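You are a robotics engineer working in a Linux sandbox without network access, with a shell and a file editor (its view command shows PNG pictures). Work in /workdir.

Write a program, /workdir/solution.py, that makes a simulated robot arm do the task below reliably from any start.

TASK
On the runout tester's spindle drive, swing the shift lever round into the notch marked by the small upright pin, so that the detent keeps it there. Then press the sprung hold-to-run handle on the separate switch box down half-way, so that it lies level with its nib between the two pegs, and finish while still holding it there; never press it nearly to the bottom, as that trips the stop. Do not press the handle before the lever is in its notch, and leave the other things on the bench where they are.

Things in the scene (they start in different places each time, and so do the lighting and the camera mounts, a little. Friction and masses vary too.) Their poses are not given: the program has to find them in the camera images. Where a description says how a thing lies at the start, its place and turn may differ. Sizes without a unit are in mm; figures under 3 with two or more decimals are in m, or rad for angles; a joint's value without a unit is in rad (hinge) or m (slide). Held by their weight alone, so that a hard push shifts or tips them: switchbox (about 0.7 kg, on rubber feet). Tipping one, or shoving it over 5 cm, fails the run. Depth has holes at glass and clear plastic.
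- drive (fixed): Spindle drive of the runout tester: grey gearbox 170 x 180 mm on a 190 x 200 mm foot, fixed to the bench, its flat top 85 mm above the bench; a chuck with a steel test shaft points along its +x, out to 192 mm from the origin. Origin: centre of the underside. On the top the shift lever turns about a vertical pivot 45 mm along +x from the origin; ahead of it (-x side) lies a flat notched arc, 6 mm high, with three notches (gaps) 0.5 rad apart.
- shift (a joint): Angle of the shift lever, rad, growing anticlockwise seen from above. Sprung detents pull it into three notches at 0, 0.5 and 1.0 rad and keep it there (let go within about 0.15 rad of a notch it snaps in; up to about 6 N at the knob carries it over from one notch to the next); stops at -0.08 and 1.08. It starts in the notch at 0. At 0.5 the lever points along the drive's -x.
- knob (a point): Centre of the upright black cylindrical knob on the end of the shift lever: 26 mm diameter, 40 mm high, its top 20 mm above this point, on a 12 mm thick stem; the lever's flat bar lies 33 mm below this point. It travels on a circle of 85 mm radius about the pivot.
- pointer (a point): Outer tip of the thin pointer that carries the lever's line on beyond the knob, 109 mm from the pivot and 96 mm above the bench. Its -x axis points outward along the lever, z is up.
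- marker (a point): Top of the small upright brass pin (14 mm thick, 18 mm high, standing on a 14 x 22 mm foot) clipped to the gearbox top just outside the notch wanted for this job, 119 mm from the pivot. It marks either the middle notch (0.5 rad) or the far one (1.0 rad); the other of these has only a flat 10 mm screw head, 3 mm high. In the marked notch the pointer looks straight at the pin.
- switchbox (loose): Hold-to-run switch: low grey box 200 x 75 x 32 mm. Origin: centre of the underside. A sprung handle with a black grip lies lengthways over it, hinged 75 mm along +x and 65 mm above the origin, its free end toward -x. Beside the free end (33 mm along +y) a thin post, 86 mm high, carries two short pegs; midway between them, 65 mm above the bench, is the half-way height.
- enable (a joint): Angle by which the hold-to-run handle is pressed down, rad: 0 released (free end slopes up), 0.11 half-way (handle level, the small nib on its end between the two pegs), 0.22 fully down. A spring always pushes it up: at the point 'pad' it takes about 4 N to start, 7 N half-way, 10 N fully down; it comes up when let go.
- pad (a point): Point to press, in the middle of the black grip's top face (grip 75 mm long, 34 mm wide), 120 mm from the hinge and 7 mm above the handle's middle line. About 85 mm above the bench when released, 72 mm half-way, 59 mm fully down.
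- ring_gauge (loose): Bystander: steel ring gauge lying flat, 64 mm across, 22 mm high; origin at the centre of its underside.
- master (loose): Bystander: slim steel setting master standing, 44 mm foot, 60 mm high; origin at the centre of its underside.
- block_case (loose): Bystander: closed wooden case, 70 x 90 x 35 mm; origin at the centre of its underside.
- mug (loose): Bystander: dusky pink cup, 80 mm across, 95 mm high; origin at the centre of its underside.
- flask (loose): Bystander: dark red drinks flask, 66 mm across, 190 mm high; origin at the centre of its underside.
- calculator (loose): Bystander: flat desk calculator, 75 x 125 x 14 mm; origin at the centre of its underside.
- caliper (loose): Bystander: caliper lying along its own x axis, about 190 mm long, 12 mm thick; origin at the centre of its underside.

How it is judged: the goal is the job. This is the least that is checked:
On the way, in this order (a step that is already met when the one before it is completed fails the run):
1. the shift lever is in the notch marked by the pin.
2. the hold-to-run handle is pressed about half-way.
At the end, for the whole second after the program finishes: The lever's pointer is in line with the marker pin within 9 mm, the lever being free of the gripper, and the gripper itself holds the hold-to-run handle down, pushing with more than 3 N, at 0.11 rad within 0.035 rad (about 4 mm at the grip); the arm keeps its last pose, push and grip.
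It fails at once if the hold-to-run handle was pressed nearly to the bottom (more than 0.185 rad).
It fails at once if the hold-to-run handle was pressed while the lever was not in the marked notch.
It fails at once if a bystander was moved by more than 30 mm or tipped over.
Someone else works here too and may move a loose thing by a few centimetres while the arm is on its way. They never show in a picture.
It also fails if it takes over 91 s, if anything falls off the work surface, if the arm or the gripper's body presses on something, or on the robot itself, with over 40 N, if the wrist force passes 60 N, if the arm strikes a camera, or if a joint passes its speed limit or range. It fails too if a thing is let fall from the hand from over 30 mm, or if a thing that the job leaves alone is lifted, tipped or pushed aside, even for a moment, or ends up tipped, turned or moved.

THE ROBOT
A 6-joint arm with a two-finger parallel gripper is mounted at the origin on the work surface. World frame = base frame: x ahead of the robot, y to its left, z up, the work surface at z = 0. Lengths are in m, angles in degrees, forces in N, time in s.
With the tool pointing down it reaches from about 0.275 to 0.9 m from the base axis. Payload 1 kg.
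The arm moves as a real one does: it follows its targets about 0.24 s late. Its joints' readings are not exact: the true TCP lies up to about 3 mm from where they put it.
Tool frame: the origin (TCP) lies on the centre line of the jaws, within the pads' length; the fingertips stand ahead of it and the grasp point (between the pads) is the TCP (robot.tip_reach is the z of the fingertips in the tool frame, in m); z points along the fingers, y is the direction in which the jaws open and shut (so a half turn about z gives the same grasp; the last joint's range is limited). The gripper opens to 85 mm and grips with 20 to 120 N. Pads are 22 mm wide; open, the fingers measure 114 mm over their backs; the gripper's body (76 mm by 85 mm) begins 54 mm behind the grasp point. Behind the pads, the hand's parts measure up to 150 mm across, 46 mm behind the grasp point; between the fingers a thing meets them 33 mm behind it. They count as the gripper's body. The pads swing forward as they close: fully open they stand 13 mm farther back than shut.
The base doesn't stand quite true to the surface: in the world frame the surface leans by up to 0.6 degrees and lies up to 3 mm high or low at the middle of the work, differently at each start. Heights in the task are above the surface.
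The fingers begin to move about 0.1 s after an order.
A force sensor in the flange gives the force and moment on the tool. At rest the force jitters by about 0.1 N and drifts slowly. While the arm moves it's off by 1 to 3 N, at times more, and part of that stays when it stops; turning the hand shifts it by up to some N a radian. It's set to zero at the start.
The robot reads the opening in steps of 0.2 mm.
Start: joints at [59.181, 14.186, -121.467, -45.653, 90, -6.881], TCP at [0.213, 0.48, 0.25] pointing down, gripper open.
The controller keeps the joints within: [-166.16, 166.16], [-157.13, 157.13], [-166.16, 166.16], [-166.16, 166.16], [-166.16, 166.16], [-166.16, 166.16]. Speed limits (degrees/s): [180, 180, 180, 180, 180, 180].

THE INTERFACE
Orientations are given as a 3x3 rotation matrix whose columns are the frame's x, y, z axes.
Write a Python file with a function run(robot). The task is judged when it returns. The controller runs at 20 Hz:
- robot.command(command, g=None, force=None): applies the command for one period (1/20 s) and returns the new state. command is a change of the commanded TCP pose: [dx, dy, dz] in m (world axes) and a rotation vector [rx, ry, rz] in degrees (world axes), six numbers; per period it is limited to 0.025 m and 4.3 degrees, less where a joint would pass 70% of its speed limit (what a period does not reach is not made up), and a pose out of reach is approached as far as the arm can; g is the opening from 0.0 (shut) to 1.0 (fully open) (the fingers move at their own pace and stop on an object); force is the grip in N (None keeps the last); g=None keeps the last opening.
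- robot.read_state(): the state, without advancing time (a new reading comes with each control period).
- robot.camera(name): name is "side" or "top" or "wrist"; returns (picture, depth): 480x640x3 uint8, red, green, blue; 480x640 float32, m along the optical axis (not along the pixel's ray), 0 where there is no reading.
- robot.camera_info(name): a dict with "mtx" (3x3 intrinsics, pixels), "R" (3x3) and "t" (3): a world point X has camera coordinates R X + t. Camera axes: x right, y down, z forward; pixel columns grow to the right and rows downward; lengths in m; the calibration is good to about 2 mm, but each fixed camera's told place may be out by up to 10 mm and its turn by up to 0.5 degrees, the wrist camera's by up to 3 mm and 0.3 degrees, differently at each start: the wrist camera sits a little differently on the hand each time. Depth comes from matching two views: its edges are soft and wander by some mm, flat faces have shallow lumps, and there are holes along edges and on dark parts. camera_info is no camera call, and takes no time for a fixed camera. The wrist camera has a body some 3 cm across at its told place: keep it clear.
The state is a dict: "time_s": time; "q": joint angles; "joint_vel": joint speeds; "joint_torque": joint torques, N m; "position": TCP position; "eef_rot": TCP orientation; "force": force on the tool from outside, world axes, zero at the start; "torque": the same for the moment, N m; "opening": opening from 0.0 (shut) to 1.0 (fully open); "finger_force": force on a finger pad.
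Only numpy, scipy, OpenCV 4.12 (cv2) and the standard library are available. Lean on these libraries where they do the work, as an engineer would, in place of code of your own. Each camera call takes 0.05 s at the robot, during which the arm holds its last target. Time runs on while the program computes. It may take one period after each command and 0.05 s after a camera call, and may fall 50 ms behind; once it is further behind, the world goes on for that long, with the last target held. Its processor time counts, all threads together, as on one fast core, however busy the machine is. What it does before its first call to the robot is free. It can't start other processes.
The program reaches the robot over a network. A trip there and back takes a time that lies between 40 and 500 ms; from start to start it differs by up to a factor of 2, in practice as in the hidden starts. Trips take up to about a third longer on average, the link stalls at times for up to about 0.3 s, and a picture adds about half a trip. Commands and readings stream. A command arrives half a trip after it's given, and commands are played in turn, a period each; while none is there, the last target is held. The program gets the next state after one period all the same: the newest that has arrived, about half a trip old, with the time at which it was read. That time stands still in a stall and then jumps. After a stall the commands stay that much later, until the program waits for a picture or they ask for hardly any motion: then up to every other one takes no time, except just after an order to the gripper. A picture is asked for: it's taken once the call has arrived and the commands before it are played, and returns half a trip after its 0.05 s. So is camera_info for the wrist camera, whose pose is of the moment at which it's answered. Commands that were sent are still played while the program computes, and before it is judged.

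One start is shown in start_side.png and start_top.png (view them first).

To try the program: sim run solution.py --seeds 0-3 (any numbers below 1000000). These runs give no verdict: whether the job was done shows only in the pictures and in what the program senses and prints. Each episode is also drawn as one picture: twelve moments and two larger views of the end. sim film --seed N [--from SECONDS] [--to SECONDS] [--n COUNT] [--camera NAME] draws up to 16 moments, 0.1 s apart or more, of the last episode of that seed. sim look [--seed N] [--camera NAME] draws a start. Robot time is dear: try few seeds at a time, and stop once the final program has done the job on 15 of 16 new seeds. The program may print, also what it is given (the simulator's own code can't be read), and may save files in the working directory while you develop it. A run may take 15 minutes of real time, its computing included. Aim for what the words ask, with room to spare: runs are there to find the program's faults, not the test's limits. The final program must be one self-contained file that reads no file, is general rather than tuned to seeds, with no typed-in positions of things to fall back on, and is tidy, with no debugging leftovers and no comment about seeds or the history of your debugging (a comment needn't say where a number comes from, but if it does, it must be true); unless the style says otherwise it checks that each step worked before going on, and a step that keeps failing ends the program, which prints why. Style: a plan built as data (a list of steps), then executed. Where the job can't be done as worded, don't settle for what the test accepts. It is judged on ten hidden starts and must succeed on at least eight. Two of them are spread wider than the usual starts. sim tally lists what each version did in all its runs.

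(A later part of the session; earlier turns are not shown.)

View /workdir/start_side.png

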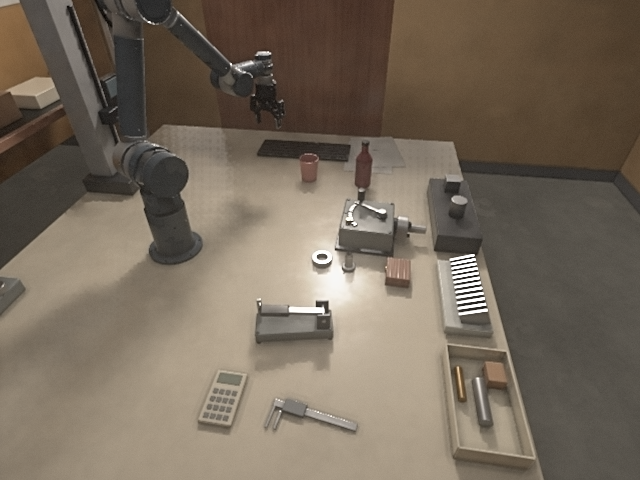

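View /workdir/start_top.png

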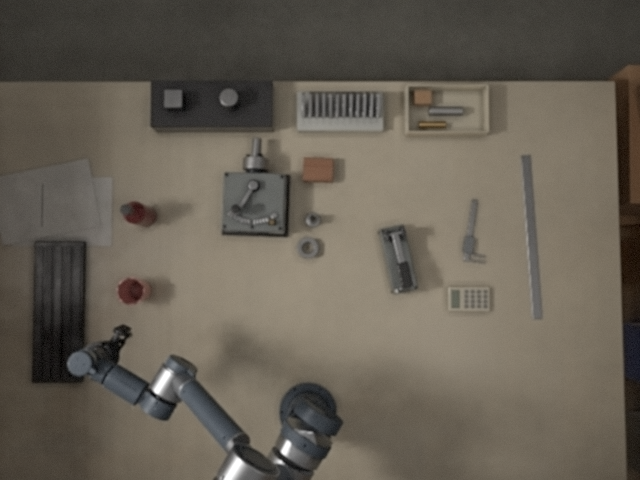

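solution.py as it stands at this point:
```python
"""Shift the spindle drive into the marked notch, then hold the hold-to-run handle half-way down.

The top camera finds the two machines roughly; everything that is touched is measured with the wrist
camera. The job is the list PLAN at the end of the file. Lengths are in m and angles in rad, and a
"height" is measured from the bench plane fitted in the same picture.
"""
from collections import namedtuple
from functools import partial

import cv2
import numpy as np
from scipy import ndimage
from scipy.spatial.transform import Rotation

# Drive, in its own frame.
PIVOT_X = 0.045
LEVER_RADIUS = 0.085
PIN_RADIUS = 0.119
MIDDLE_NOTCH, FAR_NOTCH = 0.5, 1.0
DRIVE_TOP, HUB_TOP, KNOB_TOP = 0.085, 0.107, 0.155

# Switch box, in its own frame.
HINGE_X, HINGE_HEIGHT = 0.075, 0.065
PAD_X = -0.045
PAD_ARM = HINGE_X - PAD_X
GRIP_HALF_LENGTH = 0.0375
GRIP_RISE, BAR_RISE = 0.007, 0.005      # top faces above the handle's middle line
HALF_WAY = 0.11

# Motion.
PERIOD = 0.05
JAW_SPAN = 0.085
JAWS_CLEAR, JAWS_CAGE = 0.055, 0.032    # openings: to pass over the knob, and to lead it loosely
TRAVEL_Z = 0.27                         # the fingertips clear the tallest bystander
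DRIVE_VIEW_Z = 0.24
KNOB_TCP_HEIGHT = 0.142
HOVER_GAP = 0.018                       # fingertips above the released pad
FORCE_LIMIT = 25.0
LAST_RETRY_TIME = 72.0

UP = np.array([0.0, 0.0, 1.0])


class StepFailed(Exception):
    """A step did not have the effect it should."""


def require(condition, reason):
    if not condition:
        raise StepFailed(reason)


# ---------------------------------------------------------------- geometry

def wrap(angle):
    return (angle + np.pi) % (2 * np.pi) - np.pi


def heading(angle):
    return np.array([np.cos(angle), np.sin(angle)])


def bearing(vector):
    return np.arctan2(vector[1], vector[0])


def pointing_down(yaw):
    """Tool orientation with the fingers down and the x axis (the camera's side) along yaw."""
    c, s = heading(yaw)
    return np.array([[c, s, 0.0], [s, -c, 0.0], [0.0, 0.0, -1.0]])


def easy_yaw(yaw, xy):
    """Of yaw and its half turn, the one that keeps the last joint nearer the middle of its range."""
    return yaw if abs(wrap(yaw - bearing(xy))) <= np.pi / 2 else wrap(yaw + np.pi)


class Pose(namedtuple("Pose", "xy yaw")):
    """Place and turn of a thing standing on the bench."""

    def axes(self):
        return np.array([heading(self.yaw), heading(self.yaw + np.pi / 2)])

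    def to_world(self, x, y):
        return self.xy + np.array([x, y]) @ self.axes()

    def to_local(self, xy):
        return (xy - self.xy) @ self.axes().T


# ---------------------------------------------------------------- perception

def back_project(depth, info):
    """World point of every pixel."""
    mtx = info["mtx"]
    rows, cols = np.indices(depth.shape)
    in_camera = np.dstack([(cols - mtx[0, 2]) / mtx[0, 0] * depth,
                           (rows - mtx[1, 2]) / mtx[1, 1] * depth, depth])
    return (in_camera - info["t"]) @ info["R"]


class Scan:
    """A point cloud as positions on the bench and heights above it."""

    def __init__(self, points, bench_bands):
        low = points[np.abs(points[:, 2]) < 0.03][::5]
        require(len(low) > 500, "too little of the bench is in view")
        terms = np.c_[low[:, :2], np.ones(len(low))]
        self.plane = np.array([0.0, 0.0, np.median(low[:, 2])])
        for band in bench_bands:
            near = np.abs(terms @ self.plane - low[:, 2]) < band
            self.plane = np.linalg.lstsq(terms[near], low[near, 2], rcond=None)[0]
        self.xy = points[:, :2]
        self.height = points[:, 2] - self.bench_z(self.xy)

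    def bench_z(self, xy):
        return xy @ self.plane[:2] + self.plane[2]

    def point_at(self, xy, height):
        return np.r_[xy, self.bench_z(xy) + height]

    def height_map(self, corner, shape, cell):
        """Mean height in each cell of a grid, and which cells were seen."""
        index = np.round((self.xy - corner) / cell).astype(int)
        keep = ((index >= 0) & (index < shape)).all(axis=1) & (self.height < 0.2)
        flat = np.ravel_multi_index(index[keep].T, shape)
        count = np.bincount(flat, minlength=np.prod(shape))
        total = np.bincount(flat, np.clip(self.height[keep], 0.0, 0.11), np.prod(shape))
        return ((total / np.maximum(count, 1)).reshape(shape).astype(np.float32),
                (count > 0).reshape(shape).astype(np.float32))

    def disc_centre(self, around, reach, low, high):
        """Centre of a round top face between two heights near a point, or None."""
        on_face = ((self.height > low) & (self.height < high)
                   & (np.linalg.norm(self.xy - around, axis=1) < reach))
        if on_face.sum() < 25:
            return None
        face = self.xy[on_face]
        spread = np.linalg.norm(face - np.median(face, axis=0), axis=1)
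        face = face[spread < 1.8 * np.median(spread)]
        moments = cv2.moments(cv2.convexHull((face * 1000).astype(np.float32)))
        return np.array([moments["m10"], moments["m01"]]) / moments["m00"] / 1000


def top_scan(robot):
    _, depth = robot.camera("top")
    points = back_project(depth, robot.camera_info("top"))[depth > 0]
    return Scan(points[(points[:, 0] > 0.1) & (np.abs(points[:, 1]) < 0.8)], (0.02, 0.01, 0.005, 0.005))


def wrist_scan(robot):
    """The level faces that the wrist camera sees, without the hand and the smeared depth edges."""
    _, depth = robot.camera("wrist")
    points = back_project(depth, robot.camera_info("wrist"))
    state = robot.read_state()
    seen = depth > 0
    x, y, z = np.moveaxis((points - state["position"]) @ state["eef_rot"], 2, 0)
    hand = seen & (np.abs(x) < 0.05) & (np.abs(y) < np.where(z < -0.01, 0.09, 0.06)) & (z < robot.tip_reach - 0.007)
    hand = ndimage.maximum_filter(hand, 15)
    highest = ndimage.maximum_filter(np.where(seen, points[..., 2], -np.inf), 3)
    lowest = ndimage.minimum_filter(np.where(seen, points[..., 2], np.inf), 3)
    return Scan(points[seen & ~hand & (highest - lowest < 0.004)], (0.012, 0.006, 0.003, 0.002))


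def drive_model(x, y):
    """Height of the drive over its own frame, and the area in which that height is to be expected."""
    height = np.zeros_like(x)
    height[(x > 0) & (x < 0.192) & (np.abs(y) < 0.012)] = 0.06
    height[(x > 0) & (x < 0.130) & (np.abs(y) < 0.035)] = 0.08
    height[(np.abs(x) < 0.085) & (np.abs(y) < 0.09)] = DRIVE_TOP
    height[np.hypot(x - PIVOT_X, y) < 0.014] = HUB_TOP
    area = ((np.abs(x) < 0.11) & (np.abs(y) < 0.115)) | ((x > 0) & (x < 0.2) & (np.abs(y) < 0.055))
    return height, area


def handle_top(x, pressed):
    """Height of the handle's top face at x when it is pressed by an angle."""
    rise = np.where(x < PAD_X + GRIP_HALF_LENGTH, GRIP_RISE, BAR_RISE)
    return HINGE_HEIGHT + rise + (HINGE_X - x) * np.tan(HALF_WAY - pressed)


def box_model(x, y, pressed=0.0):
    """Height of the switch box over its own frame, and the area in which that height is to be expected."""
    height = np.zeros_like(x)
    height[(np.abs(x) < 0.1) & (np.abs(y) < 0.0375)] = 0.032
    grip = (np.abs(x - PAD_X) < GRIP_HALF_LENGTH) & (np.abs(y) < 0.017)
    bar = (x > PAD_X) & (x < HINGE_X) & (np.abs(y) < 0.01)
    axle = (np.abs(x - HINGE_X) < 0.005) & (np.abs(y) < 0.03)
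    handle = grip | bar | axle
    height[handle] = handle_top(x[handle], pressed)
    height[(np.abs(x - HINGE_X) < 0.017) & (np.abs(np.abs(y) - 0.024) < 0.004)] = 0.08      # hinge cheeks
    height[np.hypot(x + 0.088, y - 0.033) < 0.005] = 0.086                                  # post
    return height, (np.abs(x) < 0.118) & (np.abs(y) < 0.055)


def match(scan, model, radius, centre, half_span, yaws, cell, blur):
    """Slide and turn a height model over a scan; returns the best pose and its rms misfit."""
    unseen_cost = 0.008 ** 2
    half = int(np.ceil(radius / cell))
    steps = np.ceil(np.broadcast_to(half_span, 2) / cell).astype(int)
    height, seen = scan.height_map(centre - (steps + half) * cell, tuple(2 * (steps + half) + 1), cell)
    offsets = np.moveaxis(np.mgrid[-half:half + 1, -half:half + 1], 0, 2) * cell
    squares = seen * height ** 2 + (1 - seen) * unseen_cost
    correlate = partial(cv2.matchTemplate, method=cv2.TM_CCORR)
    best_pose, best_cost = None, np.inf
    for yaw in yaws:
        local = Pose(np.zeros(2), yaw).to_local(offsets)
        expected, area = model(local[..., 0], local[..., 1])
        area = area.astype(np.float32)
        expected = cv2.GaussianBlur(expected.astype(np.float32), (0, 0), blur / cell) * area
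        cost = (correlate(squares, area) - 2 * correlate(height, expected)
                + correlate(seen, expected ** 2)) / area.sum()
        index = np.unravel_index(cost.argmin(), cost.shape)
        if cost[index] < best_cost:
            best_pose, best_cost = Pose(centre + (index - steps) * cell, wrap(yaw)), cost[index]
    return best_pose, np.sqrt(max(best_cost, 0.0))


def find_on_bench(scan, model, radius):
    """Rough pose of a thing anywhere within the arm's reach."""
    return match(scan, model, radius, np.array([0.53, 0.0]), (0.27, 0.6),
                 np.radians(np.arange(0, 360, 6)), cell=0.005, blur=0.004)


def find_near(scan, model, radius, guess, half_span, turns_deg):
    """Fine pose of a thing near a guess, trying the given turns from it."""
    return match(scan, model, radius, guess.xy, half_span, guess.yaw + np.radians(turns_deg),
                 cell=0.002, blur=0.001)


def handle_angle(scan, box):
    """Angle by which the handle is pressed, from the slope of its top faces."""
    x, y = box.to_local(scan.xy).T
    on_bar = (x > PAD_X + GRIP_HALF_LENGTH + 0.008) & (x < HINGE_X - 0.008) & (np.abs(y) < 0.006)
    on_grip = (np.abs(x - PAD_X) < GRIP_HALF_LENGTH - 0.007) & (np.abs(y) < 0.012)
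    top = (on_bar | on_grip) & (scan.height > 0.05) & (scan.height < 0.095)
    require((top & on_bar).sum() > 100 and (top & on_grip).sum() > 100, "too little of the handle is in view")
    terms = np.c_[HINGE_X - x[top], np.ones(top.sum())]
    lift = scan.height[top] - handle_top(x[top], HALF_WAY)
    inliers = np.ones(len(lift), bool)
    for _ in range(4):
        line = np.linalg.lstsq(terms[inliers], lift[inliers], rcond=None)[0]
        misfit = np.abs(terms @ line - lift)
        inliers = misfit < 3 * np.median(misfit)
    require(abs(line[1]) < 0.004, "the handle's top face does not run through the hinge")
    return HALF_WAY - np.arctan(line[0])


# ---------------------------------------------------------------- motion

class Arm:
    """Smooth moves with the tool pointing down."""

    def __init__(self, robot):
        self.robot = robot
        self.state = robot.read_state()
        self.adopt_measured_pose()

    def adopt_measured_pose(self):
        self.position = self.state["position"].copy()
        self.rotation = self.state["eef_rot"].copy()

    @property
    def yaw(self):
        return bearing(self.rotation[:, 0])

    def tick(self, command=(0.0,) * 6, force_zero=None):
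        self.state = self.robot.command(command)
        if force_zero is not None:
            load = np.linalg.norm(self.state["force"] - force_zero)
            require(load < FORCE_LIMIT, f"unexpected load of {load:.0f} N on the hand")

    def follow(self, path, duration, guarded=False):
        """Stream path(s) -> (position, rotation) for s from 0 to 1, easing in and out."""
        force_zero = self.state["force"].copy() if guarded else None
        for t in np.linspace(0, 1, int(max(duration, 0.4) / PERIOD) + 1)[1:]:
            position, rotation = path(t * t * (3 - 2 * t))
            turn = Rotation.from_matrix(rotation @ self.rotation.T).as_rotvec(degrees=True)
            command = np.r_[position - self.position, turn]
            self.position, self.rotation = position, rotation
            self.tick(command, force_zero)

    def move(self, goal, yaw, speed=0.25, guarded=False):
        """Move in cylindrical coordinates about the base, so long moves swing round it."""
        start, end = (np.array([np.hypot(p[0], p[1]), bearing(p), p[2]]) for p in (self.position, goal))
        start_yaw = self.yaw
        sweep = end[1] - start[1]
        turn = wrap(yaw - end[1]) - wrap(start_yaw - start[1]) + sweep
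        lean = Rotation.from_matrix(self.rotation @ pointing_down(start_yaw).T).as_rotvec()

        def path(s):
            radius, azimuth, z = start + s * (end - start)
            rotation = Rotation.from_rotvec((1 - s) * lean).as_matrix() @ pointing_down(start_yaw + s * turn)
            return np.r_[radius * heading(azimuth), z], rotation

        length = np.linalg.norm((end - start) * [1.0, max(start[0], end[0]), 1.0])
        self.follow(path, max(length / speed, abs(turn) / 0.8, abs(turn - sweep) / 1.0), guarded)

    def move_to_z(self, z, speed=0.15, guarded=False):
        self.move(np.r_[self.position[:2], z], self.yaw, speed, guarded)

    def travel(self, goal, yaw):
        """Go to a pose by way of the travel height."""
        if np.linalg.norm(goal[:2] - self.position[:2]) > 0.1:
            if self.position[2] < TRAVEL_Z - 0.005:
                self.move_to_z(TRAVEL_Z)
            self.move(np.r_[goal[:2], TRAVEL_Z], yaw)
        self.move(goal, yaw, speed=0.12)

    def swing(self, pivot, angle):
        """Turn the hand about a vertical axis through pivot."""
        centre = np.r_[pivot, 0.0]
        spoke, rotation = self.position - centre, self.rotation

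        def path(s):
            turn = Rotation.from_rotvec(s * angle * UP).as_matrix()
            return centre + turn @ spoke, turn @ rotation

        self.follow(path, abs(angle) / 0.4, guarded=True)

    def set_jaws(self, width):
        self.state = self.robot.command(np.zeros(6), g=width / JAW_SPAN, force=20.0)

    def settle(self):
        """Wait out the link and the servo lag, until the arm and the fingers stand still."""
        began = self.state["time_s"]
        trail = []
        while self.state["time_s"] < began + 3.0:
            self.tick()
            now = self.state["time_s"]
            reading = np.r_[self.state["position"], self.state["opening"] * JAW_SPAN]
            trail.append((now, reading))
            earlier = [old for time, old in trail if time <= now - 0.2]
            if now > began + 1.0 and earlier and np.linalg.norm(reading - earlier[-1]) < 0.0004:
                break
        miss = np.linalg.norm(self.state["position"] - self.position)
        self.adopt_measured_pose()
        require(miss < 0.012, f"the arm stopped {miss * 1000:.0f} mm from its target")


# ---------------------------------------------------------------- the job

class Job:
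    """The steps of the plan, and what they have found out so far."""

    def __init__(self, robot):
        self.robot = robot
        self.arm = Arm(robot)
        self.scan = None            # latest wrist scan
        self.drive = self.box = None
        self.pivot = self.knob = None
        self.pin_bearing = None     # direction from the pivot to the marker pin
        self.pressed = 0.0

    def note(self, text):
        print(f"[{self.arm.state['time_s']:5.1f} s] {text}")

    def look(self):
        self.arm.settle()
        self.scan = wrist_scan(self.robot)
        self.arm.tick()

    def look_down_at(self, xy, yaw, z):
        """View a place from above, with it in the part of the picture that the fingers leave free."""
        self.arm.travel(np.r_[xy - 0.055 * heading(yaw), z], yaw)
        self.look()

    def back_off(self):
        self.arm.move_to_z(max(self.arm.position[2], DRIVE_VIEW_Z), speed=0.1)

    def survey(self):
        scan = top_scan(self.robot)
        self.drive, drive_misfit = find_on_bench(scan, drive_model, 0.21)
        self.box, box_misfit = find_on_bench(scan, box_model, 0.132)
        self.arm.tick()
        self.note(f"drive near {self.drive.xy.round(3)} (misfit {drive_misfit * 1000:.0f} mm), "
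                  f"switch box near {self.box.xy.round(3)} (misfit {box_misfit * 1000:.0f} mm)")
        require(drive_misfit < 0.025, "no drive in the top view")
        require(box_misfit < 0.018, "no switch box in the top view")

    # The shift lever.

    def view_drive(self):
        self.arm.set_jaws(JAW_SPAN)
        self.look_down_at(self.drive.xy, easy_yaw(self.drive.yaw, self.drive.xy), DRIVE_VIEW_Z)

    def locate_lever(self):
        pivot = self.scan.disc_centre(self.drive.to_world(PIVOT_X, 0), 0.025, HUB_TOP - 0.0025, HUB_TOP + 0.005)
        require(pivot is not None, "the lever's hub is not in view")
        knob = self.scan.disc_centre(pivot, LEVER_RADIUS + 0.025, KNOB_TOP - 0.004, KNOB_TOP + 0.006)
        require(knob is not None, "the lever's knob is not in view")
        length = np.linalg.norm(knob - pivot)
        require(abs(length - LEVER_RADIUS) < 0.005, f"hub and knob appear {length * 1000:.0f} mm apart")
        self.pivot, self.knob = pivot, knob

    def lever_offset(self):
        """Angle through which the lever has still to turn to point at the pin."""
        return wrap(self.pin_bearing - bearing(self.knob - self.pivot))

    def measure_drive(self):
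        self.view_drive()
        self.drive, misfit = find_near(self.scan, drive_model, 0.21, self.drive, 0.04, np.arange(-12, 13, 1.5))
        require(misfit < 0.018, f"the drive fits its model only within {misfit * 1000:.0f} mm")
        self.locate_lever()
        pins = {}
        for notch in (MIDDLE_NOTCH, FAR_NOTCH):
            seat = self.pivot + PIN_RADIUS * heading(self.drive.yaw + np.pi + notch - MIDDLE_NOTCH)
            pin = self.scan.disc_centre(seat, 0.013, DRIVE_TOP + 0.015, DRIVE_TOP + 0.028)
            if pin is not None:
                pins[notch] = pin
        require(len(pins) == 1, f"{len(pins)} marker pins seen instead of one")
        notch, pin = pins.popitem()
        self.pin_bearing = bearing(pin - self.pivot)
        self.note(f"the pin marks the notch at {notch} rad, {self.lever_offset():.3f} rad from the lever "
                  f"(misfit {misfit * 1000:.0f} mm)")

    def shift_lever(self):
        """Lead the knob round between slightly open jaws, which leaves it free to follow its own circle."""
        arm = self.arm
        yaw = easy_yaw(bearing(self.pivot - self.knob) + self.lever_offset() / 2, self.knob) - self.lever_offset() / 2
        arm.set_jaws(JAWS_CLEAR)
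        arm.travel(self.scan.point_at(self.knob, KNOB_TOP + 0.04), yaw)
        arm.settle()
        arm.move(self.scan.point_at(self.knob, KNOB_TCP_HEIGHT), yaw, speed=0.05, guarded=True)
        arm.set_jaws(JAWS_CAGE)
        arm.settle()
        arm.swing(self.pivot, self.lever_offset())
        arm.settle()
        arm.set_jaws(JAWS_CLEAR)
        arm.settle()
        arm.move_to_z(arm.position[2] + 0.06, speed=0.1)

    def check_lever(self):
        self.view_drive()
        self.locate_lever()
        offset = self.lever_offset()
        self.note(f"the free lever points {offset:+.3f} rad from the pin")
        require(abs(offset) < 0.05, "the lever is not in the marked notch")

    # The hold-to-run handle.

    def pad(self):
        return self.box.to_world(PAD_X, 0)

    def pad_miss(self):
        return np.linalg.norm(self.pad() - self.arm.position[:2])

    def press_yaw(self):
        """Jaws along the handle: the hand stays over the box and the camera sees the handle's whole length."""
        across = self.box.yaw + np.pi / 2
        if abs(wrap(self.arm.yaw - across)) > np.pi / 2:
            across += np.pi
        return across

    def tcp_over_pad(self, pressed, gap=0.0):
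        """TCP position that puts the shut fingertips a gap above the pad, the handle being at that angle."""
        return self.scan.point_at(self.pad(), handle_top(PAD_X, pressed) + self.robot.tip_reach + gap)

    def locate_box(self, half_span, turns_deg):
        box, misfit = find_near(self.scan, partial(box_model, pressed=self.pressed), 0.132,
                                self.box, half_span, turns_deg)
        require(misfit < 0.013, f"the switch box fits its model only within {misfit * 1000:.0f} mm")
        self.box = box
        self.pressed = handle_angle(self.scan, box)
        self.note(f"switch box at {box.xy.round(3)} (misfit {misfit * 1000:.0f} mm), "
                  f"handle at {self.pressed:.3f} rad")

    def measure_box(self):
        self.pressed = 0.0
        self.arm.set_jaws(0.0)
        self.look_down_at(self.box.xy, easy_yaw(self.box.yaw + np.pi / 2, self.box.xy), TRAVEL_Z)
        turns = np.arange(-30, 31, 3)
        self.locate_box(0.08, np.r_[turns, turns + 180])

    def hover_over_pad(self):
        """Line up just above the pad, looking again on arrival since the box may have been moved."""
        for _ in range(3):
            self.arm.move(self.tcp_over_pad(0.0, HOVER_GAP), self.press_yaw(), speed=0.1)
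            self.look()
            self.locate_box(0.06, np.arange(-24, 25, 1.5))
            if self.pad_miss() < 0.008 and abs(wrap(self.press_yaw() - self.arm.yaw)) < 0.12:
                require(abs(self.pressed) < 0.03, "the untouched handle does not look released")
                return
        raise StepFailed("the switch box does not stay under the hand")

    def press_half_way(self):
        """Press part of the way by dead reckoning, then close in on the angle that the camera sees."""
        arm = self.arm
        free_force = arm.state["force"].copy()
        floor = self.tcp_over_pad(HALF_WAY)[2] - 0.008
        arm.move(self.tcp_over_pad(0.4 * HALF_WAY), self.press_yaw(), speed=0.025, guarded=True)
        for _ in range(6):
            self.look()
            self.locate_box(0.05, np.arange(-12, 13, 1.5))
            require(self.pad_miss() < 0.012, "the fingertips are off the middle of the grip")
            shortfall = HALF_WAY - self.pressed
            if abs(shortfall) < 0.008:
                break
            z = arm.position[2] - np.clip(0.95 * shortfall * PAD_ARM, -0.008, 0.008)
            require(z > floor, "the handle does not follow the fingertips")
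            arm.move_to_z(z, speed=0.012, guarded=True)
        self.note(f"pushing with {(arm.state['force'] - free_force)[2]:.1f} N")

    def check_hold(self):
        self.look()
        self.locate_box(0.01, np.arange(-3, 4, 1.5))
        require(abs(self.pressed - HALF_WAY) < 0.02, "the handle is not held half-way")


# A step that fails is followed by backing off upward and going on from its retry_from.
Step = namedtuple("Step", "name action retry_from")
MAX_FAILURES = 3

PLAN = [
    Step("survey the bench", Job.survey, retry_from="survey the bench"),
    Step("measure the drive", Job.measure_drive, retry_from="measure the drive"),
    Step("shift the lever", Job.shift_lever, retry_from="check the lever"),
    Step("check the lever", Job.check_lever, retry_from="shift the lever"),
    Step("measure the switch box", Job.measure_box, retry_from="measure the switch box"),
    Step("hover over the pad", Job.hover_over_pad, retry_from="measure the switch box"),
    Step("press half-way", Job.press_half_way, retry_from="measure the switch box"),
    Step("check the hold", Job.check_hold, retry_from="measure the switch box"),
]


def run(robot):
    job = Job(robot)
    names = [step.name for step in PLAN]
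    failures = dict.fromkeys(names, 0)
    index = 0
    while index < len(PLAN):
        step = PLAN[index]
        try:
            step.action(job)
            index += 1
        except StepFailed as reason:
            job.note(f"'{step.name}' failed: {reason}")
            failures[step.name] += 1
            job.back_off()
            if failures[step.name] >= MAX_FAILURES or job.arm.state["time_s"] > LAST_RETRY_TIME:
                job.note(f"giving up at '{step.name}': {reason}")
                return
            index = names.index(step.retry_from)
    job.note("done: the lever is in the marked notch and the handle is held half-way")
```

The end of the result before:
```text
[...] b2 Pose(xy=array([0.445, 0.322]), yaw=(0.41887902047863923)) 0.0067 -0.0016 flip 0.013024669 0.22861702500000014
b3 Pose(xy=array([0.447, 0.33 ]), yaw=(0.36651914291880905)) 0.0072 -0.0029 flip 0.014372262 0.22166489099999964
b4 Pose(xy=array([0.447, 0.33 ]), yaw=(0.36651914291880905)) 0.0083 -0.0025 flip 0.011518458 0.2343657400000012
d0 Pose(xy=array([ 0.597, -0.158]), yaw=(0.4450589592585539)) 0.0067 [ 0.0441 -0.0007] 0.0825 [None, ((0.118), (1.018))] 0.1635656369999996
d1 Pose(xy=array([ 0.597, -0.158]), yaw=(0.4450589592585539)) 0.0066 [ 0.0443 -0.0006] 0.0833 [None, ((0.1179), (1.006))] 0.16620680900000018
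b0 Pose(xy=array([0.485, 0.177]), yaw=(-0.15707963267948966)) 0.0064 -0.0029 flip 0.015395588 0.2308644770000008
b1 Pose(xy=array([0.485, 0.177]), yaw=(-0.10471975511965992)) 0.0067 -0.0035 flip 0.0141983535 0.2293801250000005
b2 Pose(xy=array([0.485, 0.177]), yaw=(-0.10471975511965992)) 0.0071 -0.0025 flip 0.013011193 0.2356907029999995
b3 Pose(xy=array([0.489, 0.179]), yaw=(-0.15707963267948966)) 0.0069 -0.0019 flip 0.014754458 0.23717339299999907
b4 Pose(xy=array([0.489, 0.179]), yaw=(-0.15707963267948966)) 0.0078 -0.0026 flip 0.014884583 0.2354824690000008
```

```bash
cd /workdir; sed -i 's/abs(length - LEVER_RADIUS) < 0.005/abs(length - LEVER_RADIUS) < 0.007/' solution.py
cat > tail.py <<'E'

_run=run
def run(robot):
    import pickle
    class W:
        tip_reach=robot.tip_reach
        def __init__(s):s.v=[];s.log=[]
        def command(s,*a,**k):
            st=robot.command(*a,**k);s.log.append(st);return st
        def read_state(s):return robot.read_state()
        def camera(s,n):
            s.im=robot.camera(n);return s.im
        def camera_info(s,n):
            i=robot.camera_info(n);s.v.append((n,s.im,i,robot.read_state()));return i
    w=W()
    try:_run(w)
    finally:
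        n='data/r_%d.pkl'%int(abs(w.v[0][2]['t'][0])*1e6);print(n);pickle.dump((w.v,w.log),open(n,'wb'))
E
cat solution.py tail.py > dev.py; sim run dev.py --seeds 0-3
```

```text
seed 0: ran (38.91 s, 1.02 s of it while the program computed)
  peaks (forces smoothed over 0.04 s; joint_speed as a share of its limit): {'wrist_N': 8.34, 'joint_speed': 0.3}
  printed:
    [  0.8 s] drive near [0.53 0.13] (misfit 13 mm), switch box near [ 0.57  -0.265] (misfit 8 mm)
    [  6.1 s] the pin marks the notch at 0.5 rad, 0.488 rad from the lever (misfit 7 mm)
    [ 17.1 s] the free lever points -0.015 rad from the pin
    [ 21.9 s] switch box at [ 0.56  -0.261] (misfit 5 mm), handle at -0.001 rad
    [ 26.0 s] switch box at [ 0.56  -0.261] (misfit 8 mm), handle at 0.000 rad
    [ 29.4 s] switch box at [ 0.558 -0.261] (misfit 9 mm), handle at 0.041 rad
    [ 32.3 s] switch box at [ 0.56  -0.261] (misfit 8 mm), handle at 0.099 rad
    [ 34.9 s] switch box at [ 0.56  -0.261] (misfit 8 mm), handle at 0.109 rad
    [ 34.9 s] pushing with 7.1 N
    [ 37.1 s] switch box at [ 0.56  -0.261] (misfit 8 mm), handle at 0.108 rad
    [ 37.1 s] done: the lever is in the marked notch and the handle is held half-way
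    data/r_33798.pkl
seed 1: ran (36.98 s, 0.88 s of it while the program computed)
  peaks (forces smoothed over 0.04 s; joint_speed as a share of its limit): {'wrist_N': 9.7, 'joint_speed': 0.37}
  printed:
    [  0.7 s] drive near [ 0.595 -0.14 ] (misfit 12 mm), switch box near [0.485 0.195] (misfit 7 mm)
    [  7.0 s] the pin marks the notch at 1.0 rad, 1.001 rad from the lever (misfit 7 mm)
    [ 19.2 s] the free lever points +0.001 rad from the pin
    [ 23.5 s] switch box at [0.485 0.171] (misfit 6 mm), handle at -0.002 rad
    [ 27.3 s] switch box at [0.485 0.173] (misfit 8 mm), handle at -0.003 rad
    [ 30.5 s] switch box at [0.485 0.173] (misfit 9 mm), handle at 0.056 rad
    [ 33.2 s] switch box at [0.485 0.173] (misfit 8 mm), handle at 0.102 rad
    [ 33.2 s] pushing with 6.4 N
    [ 35.3 s] switch box at [0.485 0.173] (misfit 7 mm), handle at 0.103 rad
    [ 35.3 s] done: the lever is in the marked notch and the handle is held half-way
    data/r_6219.pkl
seed 2: ran (38.59 s, 1.16 s of it while the program computed)
  peaks (forces smoothed over 0.04 s; joint_speed as a share of its limit): {'wrist_N': 9.35, 'joint_speed': 0.36}; upsets: ['switchbox was moved 19 mm at 25.3 s']
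  printed:
    [  0.6 s] drive near [ 0.55 -0.37] (misfit 13 mm), switch box near [0.445 0.34 ] (misfit 9 mm)
    [  7.7 s] the pin marks the notch at 0.5 rad, 0.497 rad from the lever (misfit 6 mm)
    [ 18.2 s] the free lever points -0.001 rad from the pin
    [ 23.9 s] switch box at [0.435 0.332] (misfit 6 mm), handle at -0.000 rad
    [ 27.6 s] switch box at [0.451 0.322] (misfit 11 mm), handle at -0.002 rad
    [ 30.0 s] switch box at [0.451 0.322] (misfit 8 mm), handle at -0.003 rad
    [ 32.9 s] switch box at [0.451 0.322] (misfit 8 mm), handle at 0.055 rad
    [ 35.2 s] switch box at [0.451 0.322] (misfit 8 mm), handle at 0.106 rad
    [ 35.2 s] pushing with 6.1 N
    [ 37.0 s] switch box at [0.451 0.322] (misfit 7 mm), handle at 0.105 rad
    [ 37.0 s] done: the lever is in the marked notch and the handle is held half-way
    data/r_45287.pkl
seed 3: ran (33.71 s, 0.89 s of it while the program computed)
  peaks (forces smoothed over 0.04 s; joint_speed as a share of its limit): {'wrist_N': 9.2, 'joint_speed': 0.34}; upsets: ['switchbox was moved 25 mm at 19.6 s']
  printed:
    [  0.6 s] drive near [0.605 0.26 ] (misfit 12 mm), switch box near [ 0.535 -0.265] (misfit 8 mm)
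    [  5.2 s] the pin marks the notch at 1.0 rad, 0.989 rad from the lever (misfit 7 mm)
    [ 17.1 s] the free lever points -0.001 rad from the pin
    [ 21.8 s] switch box at [ 0.517 -0.229] (misfit 6 mm), handle at 0.000 rad
    [ 25.1 s] switch box at [ 0.515 -0.229] (misfit 8 mm), handle at 0.000 rad
    [ 28.0 s] switch box at [ 0.515 -0.229] (misfit 9 mm), handle at 0.037 rad
    [ 30.4 s] switch box at [ 0.515 -0.229] (misfit 8 mm), handle at 0.102 rad
    [ 30.4 s] pushing with 6.3 N
    [ 32.1 s] switch box at [ 0.515 -0.229] (misfit 7 mm), handle at 0.102 rad
    [ 32.1 s] done: the lever is in the marked notch and the handle is held half-way
    data/r_30688.pkl
seed 0 drawn, picture: /workdir/pics/film_13_0.png
seed 1 drawn, picture: /workdir/pics/film_13_1.png
seed 2 drawn, picture: /workdir/pics/film_13_2.png
seed 3 drawn, picture: /workdir/pics/film_13_3.png
4 run
```

```bash
cd /workdir; cat > v3.py <<'E'
import pickle,glob,numpy as np,cv2,sys
np.set_printoptions(linewidth=200,suppress=True,precision=1)
rows=[]
for f in sys.argv[1:]:
    v,log=pickle.load(open(f,'rb'))
    rows.append(np.hstack([cv2.resize(v[i][1][0][:400,:,::-1],None,fx=.85,fy=.85) for i in(2,4,-1)]))
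    if f==sys.argv[2]:
        for s in log[130:370:4]:print(round(s['time_s'],2),s['position']*1e3,s['force'],round(s['opening']*85,1),round(s['finger_force'],1))
cv2.imwrite('a.png',np.vstack(rows))
E
python3 v3.py data/r_33798.pkl data/r_6219.pkl data/r_45287.pkl data/r_30688.pkl
```

View /workdir/a.png

View /workdir/pics/film_13_2.png

```text
8.25 [ 553.5 -138.1  196.8] [-4.6  0.7 -0.3] 55.0 0.0
8.43 [ 554.1 -136.5  195.5] [-4.   0.5 -0.3] 55.0 0.0
8.63 [ 554.3 -135.5  195.2] [-4.6  0.4  0.6] 55.0 0.0
8.82 [ 554.3 -135.1  195.1] [-4.5 -0.   0.6] 55.0 0.0
9.03 [ 554.3 -135.1  195. ] [-4.3  0.3  0.3] 55.0 0.0
9.23 [ 554.3 -135.   195. ] [-4.4  0.5  0.5] 55.0 0.0
9.45 [ 554.4 -135.1  194.8] [-4.3 -0.   0.7] 55.0 0.0
9.63 [ 554.4 -135.1  190.7] [-4.   0.4  0.6] 55.0 0.0
9.85 [ 554.4 -135.1  178.8] [-4.3  0.   0.4] 55.0 0.0
10.02 [ 554.3 -135.1  168.8] [-3.8  0.8 -0.1] 55.0 0.0
10.25 [ 554.3 -135.1  154.4] [-3.8  0.1 -0.1] 55.0 0.0
10.39 [ 554.2 -135.1  147.3] [-3.7  0.1 -0. ] 55.0 0.0
10.63 [ 554.4 -135.2  143. ] [-3.3  0.8 -0.2] 32.2 0.0
10.82 [ 554.4 -135.   142.5] [-3.4  0.5 -0. ] 32.0 0.0
11.02 [ 554.4 -135.   142.2] [-3.   0.6  0.2] 32.0 0.0
11.22 [ 554.3 -135.   142.1] [-3.1  0.2 -0.1] 32.0 0.0
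11.46 [ 554.3 -135.   142.1] [-3.1  0.5  0.2] 32.0 0.0
11.64 [ 554.3 -135.   142.1] [-2.7  0.2  0. ] 32.0 0.0
11.84 [ 554.3 -135.   141.8] [-3.8 -0.8  0.6] 32.0 0.0
12.02 [ 553.3 -138.5  141.3] [-2.7 -0.4 -0.3] 32.0 0.0
12.22 [ 554.1 -141.2  141.1] [-4.9  8.2  2.2] 32.0 3.6
12.39 [ 554.5 -148.5  141.1] [-6.8  4.7  3. ] 32.0 2.8
12.66 [ 557.1 -161.9  141.1] [-4.5  1.   0.4] 32.0 0.5
12.84 [ 561.1 -171.7  142.1] [ 0.5 -2.3 -1. ] 32.0 1.4
12.94 [ 563.1 -175.7  141.9] [-1.9  0.6  0.7] 32.0 0.0
13.22 [ 568.9 -185.4  141.2] [-6.6  3.4  6.3] 32.0 3.4
13.44 [ 575.1 -194.   141. ] [-4.   1.2  1. ] 32.0 1.1
13.62 [ 579.4 -198.5  141. ] [-1.4  0.1 -0.5] 32.0 0.4
13.86 [ 584.8 -202.9  141.4] [ 1.3 -0.7 -2.7] 32.0 1.0
14.0 [ 587.  -204.8  141.5] [ 2.8 -1.1 -2.5] 32.0 1.5
14.22 [ 588.5 -206.2  141.8] [ 3.9 -0.8 -3.4] 32.0 1.8
14.42 [ 588.8 -206.4  142. ] [ 3.3 -0.9 -4.1] 32.0 2.1
14.63 [ 588.8 -206.5  142. ] [ 4.  -1.4 -4.3] 32.0 2.2
14.85 [ 588.8 -206.5  142. ] [ 3.5 -0.6 -4. ] 32.0 2.1
15.03 [ 588.8 -206.5  142. ] [ 2.7 -0.9 -2.9] 32.5 1.7
15.23 [ 588.5 -206.8  142.1] [-0.5  0.1 -0. ] 55.0 0.0
15.45 [ 588.5 -206.8  142.2] [-0.1 -0.5 -0.1] 55.0 0.0
15.6 [ 588.5 -206.8  142.1] [-0.4 -0.6 -0.5] 55.0 0.0
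15.82 [ 588.5 -206.8  142.1] [-0.4 -0.1 -0.8] 55.0 0.0
16.05 [ 588.5 -206.8  142.1] [-1.  -0.  -0.3] 55.0 0.0
16.25 [ 586.9 -206.1  142.8] [-1.3  0.4 -1.8] 55.0 0.0
16.45 [ 588.6 -206.8  165.7] [ 0.3  0.7 -0.8] 55.0 0.0
16.64 [ 589.4 -207.2  191. ] [0.1 0.2 0.7] 55.0 0.0
16.82 [ 588.3 -206.5  199.5] [-0.9 -0.1 -0.3] 74.6 0.0
17.06 [ 579.3 -202.2  212.2] [-0.8 -0.6 -0.9] 84.9 0.0
17.25 [ 563.1 -193.6  228.6] [-1.5 -0.6 -0.4] 84.9 0.0
17.44 [ 552.2 -187.   239.5] [-2.2 -0.1  0.2] 84.9 0.0
17.54 [ 549.9 -185.6  240.9] [-2.4 -0.1  0.3] 84.9 0.0
17.83 [ 547.9 -182.3  240.1] [-2.1  0.8  0.3] 84.9 0.0
18.05 [ 547.7 -181.7  240. ] [-2.2  0.3  0.3] 84.9 0.0
19.27 [ 547.7 -181.5  240. ] [-2.5 -0.5  0.4] 84.9 0.0
19.44 [ 547.7 -181.5  240. ] [-2.1  0.1  0.1] 84.9 0.0
19.71 [ 547.7 -181.5  240. ] [-2.1 -0.3  0.4] 84.5 0.0
19.92 [ 545.6 -180.6  241.4] [-2.2 -0.5 -0.4] 56.3 0.0
20.11 [ 547.5 -181.4  258.8] [-1.7  0.3 -0.4] 26.9 0.0
20.28 [ 547.7 -181.2  267.5] [-2.4 -0.7 -0.5] 0.6 0.0
20.51 [ 550.5 -166.   271.4] [-1.1 -1.   1.1] 0.0 0.0
20.69 [ 550.1 -127.   269.5] [-2.  -1.5  0.9] 0.0 0.0
20.89 [547.2 -66.6 270. ] [-1.3 -3.  -0.1] 0.0 0.0
21.07 [536.8  -4.3 270.3] [-0.7 -1.   0.5] 0.0 0.0
```

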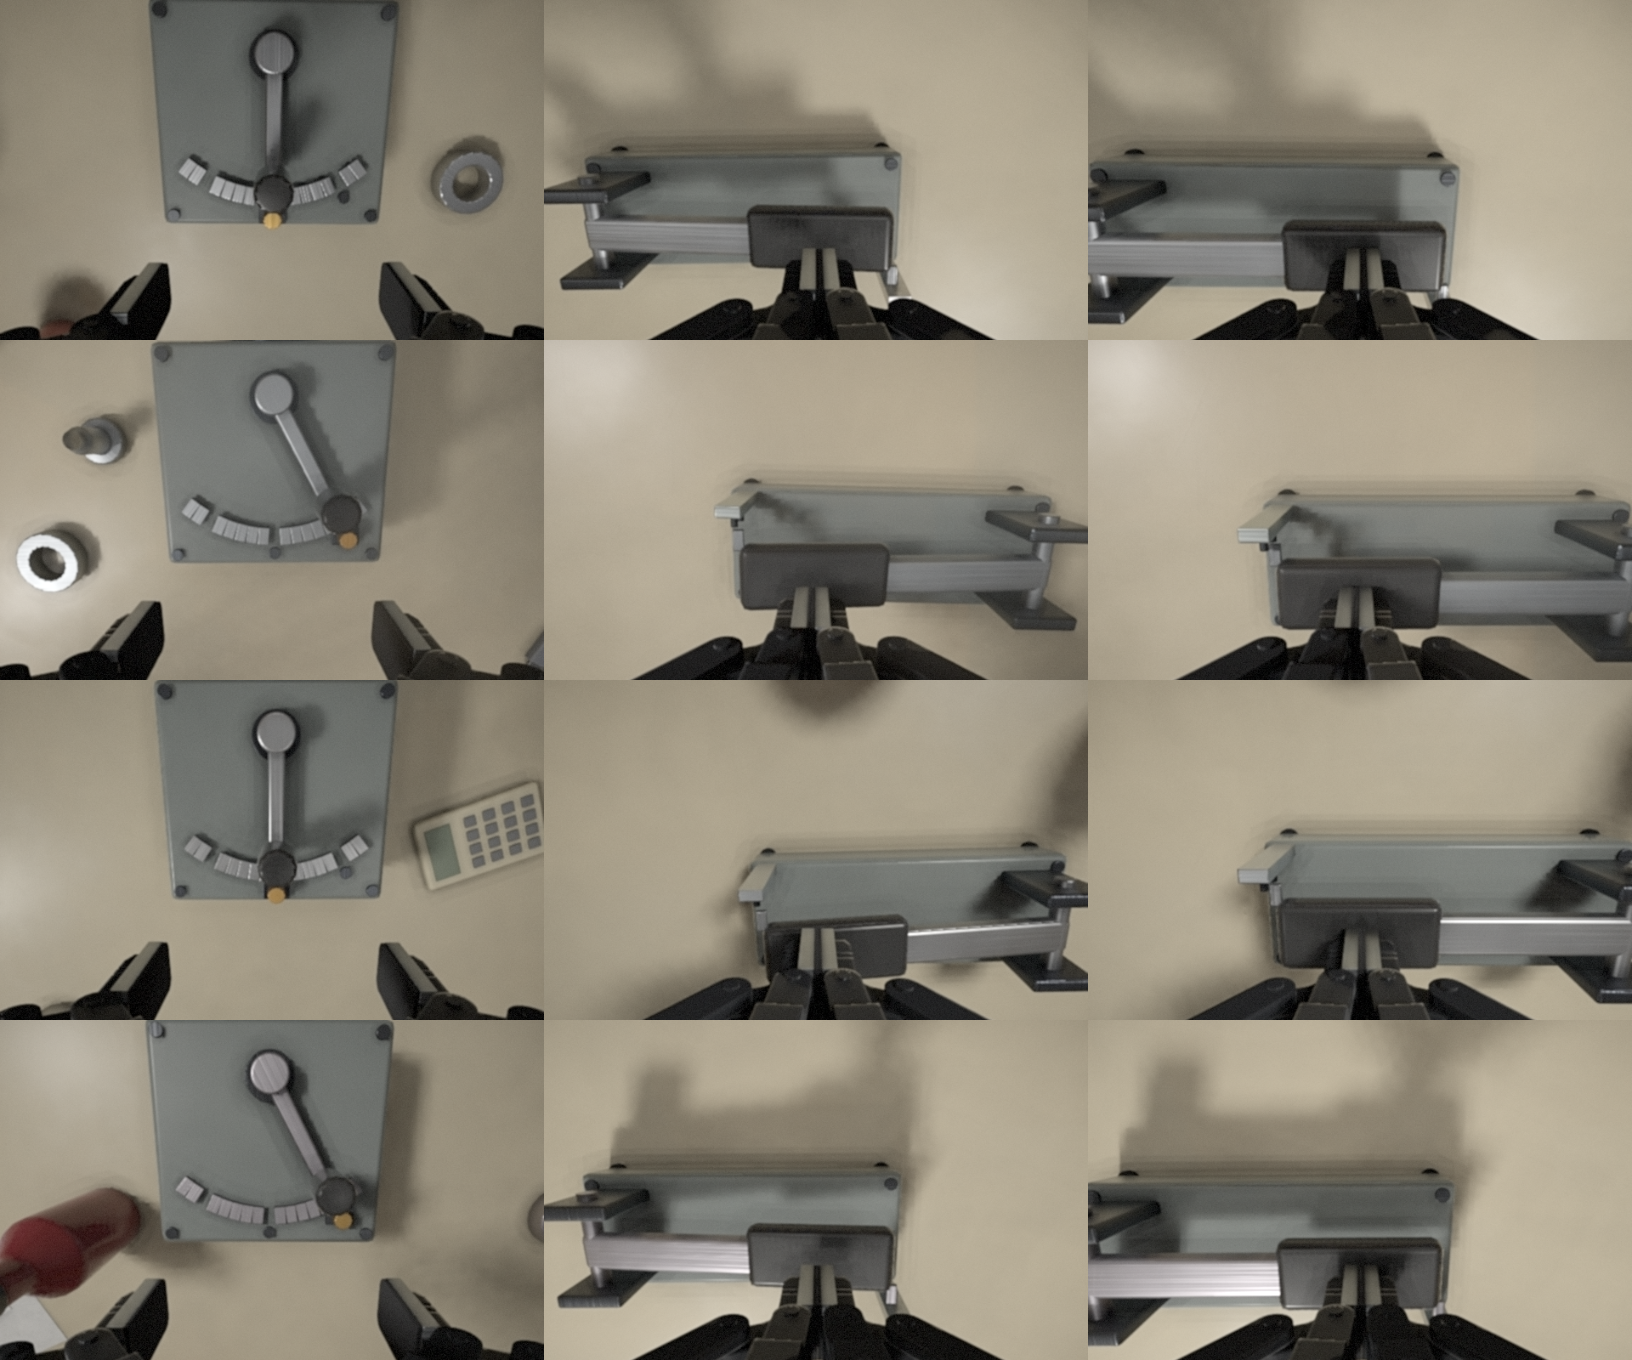

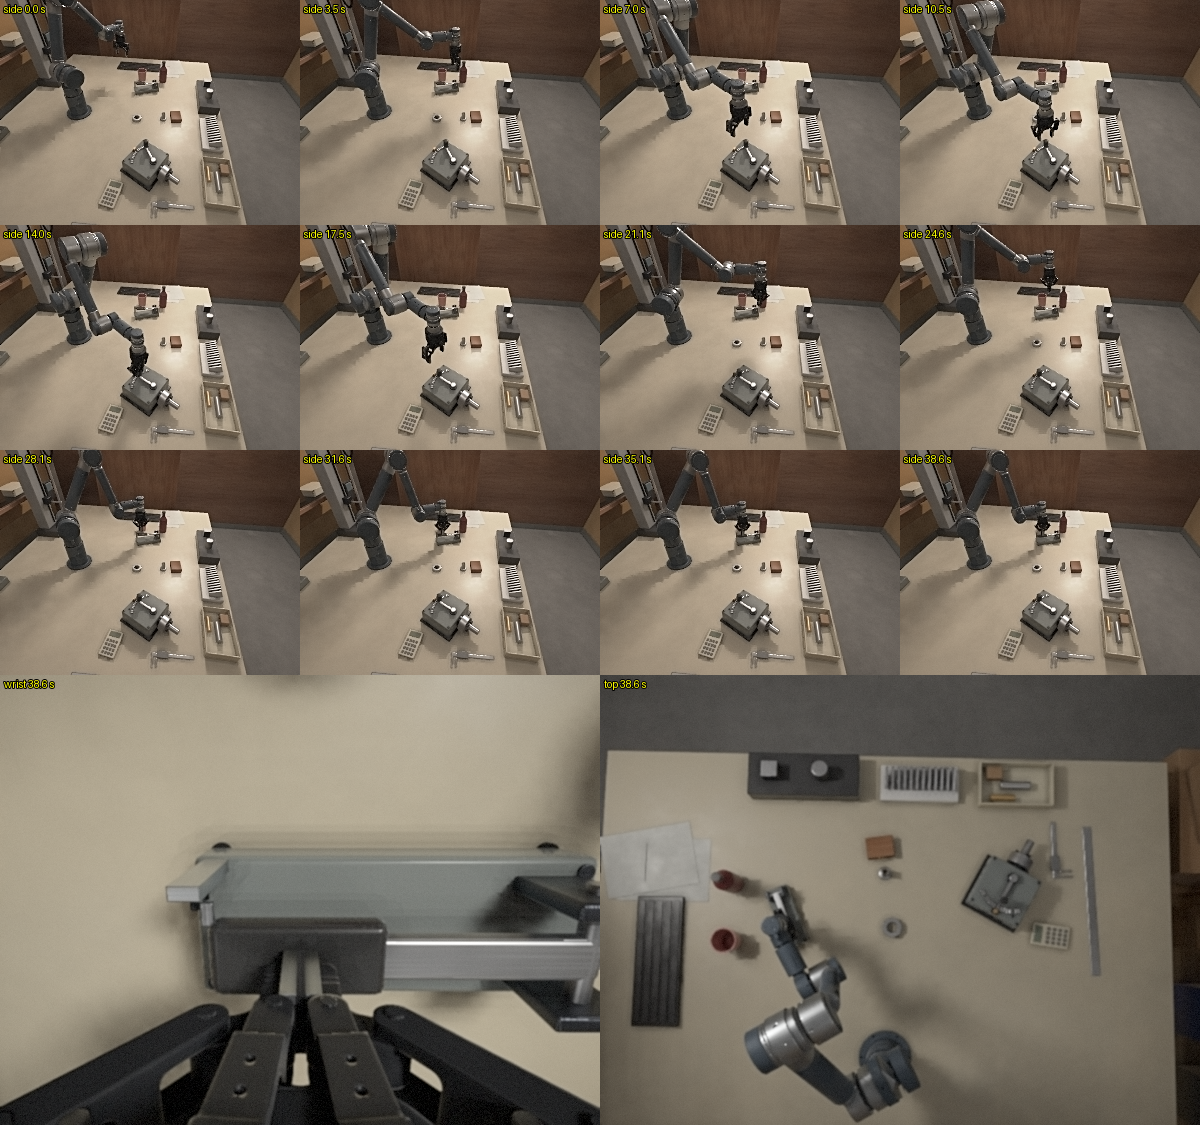

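```bash
cd /workdir; cat > t5.py <<'E'
import solution as S,pickle,glob,numpy as np,cv2
np.set_printoptions(linewidth=200,suppress=True,precision=1)
out=[]
for f in ['data/r_33798.pkl','data/r_6219.pkl','data/r_45287.pkl','data/r_30688.pkl']:
    v,log=pickle.load(open(f,'rb'));n,(im,dep),info,st=v[-1]
    T=(S.back_project(dep,info)-st['position'])@st['eef_rot']
    print(f);print(' col tips',[(r,*(T[r,312,[0,2]]*1e3).round(1).tolist()) for r in range(280,345,6)])
    k=(dep>0)&(abs(T[...,1]-.026)<.004)&(abs(T[...,2]-.019)<.002)&(abs(T[...,0])<.04);print(' grip x range',np.percentile(T[k,0],[.5,99.5])*1e3)
    im=cv2.resize(np.clip(im[...,::-1]*1.8,0,255).astype('u1'),None,fx=3,fy=3,interpolation=cv2.INTER_CUBIC)
    for x in(-.017,-.011,0,.011,.017):
        for y in(-.03,0,.03):
            c=info['R']@(st['position']+st['eef_rot']@[x,y,.019])+info['t'];u=(info['mtx']@c)[:2]/c[2];cv2.circle(im,tuple((u*3+1).astype(int).tolist()),3,(0,0,255),-1)
    out.append(im[690:1170,600:1320])
cv2.imwrite('a.png',np.vstack([np.hstack(out[:2]),np.hstack(out[2:])]))
E
python3 t5.py
```

View /workdir/a.png

```text
data/r_33798.pkl
 col tips [(280, 10.9, 17.9), (286, 8.3, 18.4), (292, 8.2, 13.0), (298, 8.3, 7.7), (304, 8.0, 3.4), (310, 8.4, -1.9), (316, 8.0, -5.3), (322, 8.1, -9.5), (328, 7.8, -12.8), (334, 8.1, -16.9), (340, 7.5, -19.1)]
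 grip x range [-16.   15.7]
data/r_6219.pkl
 col tips [(280, 10.6, 18.6), (286, 7.8, 19.5), (292, 7.4, 15.0), (298, 7.7, 9.1), (304, 8.1, 3.2), (310, 7.6, -0.1), (316, 7.8, -5.0), (322, 7.3, -8.1), (328, 7.9, -13.0), (334, 8.6, -17.7), (340, 6.8, -17.9)]
 grip x range [-14.3  15.3]
data/r_45287.pkl
 col tips [(280, 10.6, 18.5), (286, 7.7, 19.9), (292, 6.4, 17.2), (298, 7.8, 8.9), (304, 7.2, 5.1), (310, 7.7, -0.4), (316, 7.2, -3.6), (322, 7.4, -8.2), (328, 7.8, -12.8), (334, 7.1, -15.0), (340, 7.1, -18.5)]
 grip x range [-13.4  15.9]
data/r_30688.pkl
 col tips [(280, 11.2, 17.1), (286, 8.5, 17.8), (292, 10.0, 8.9), (298, 10.2, 3.4), (304, 9.6, 0.1), (310, 9.3, -3.8), (316, 9.9, -9.0), (322, 10.0, -13.1), (328, 10.1, -16.9), (334, 9.2, -18.9), (340, 8.6, -21.0)]
 grip x range [-14.1  17.7]
```

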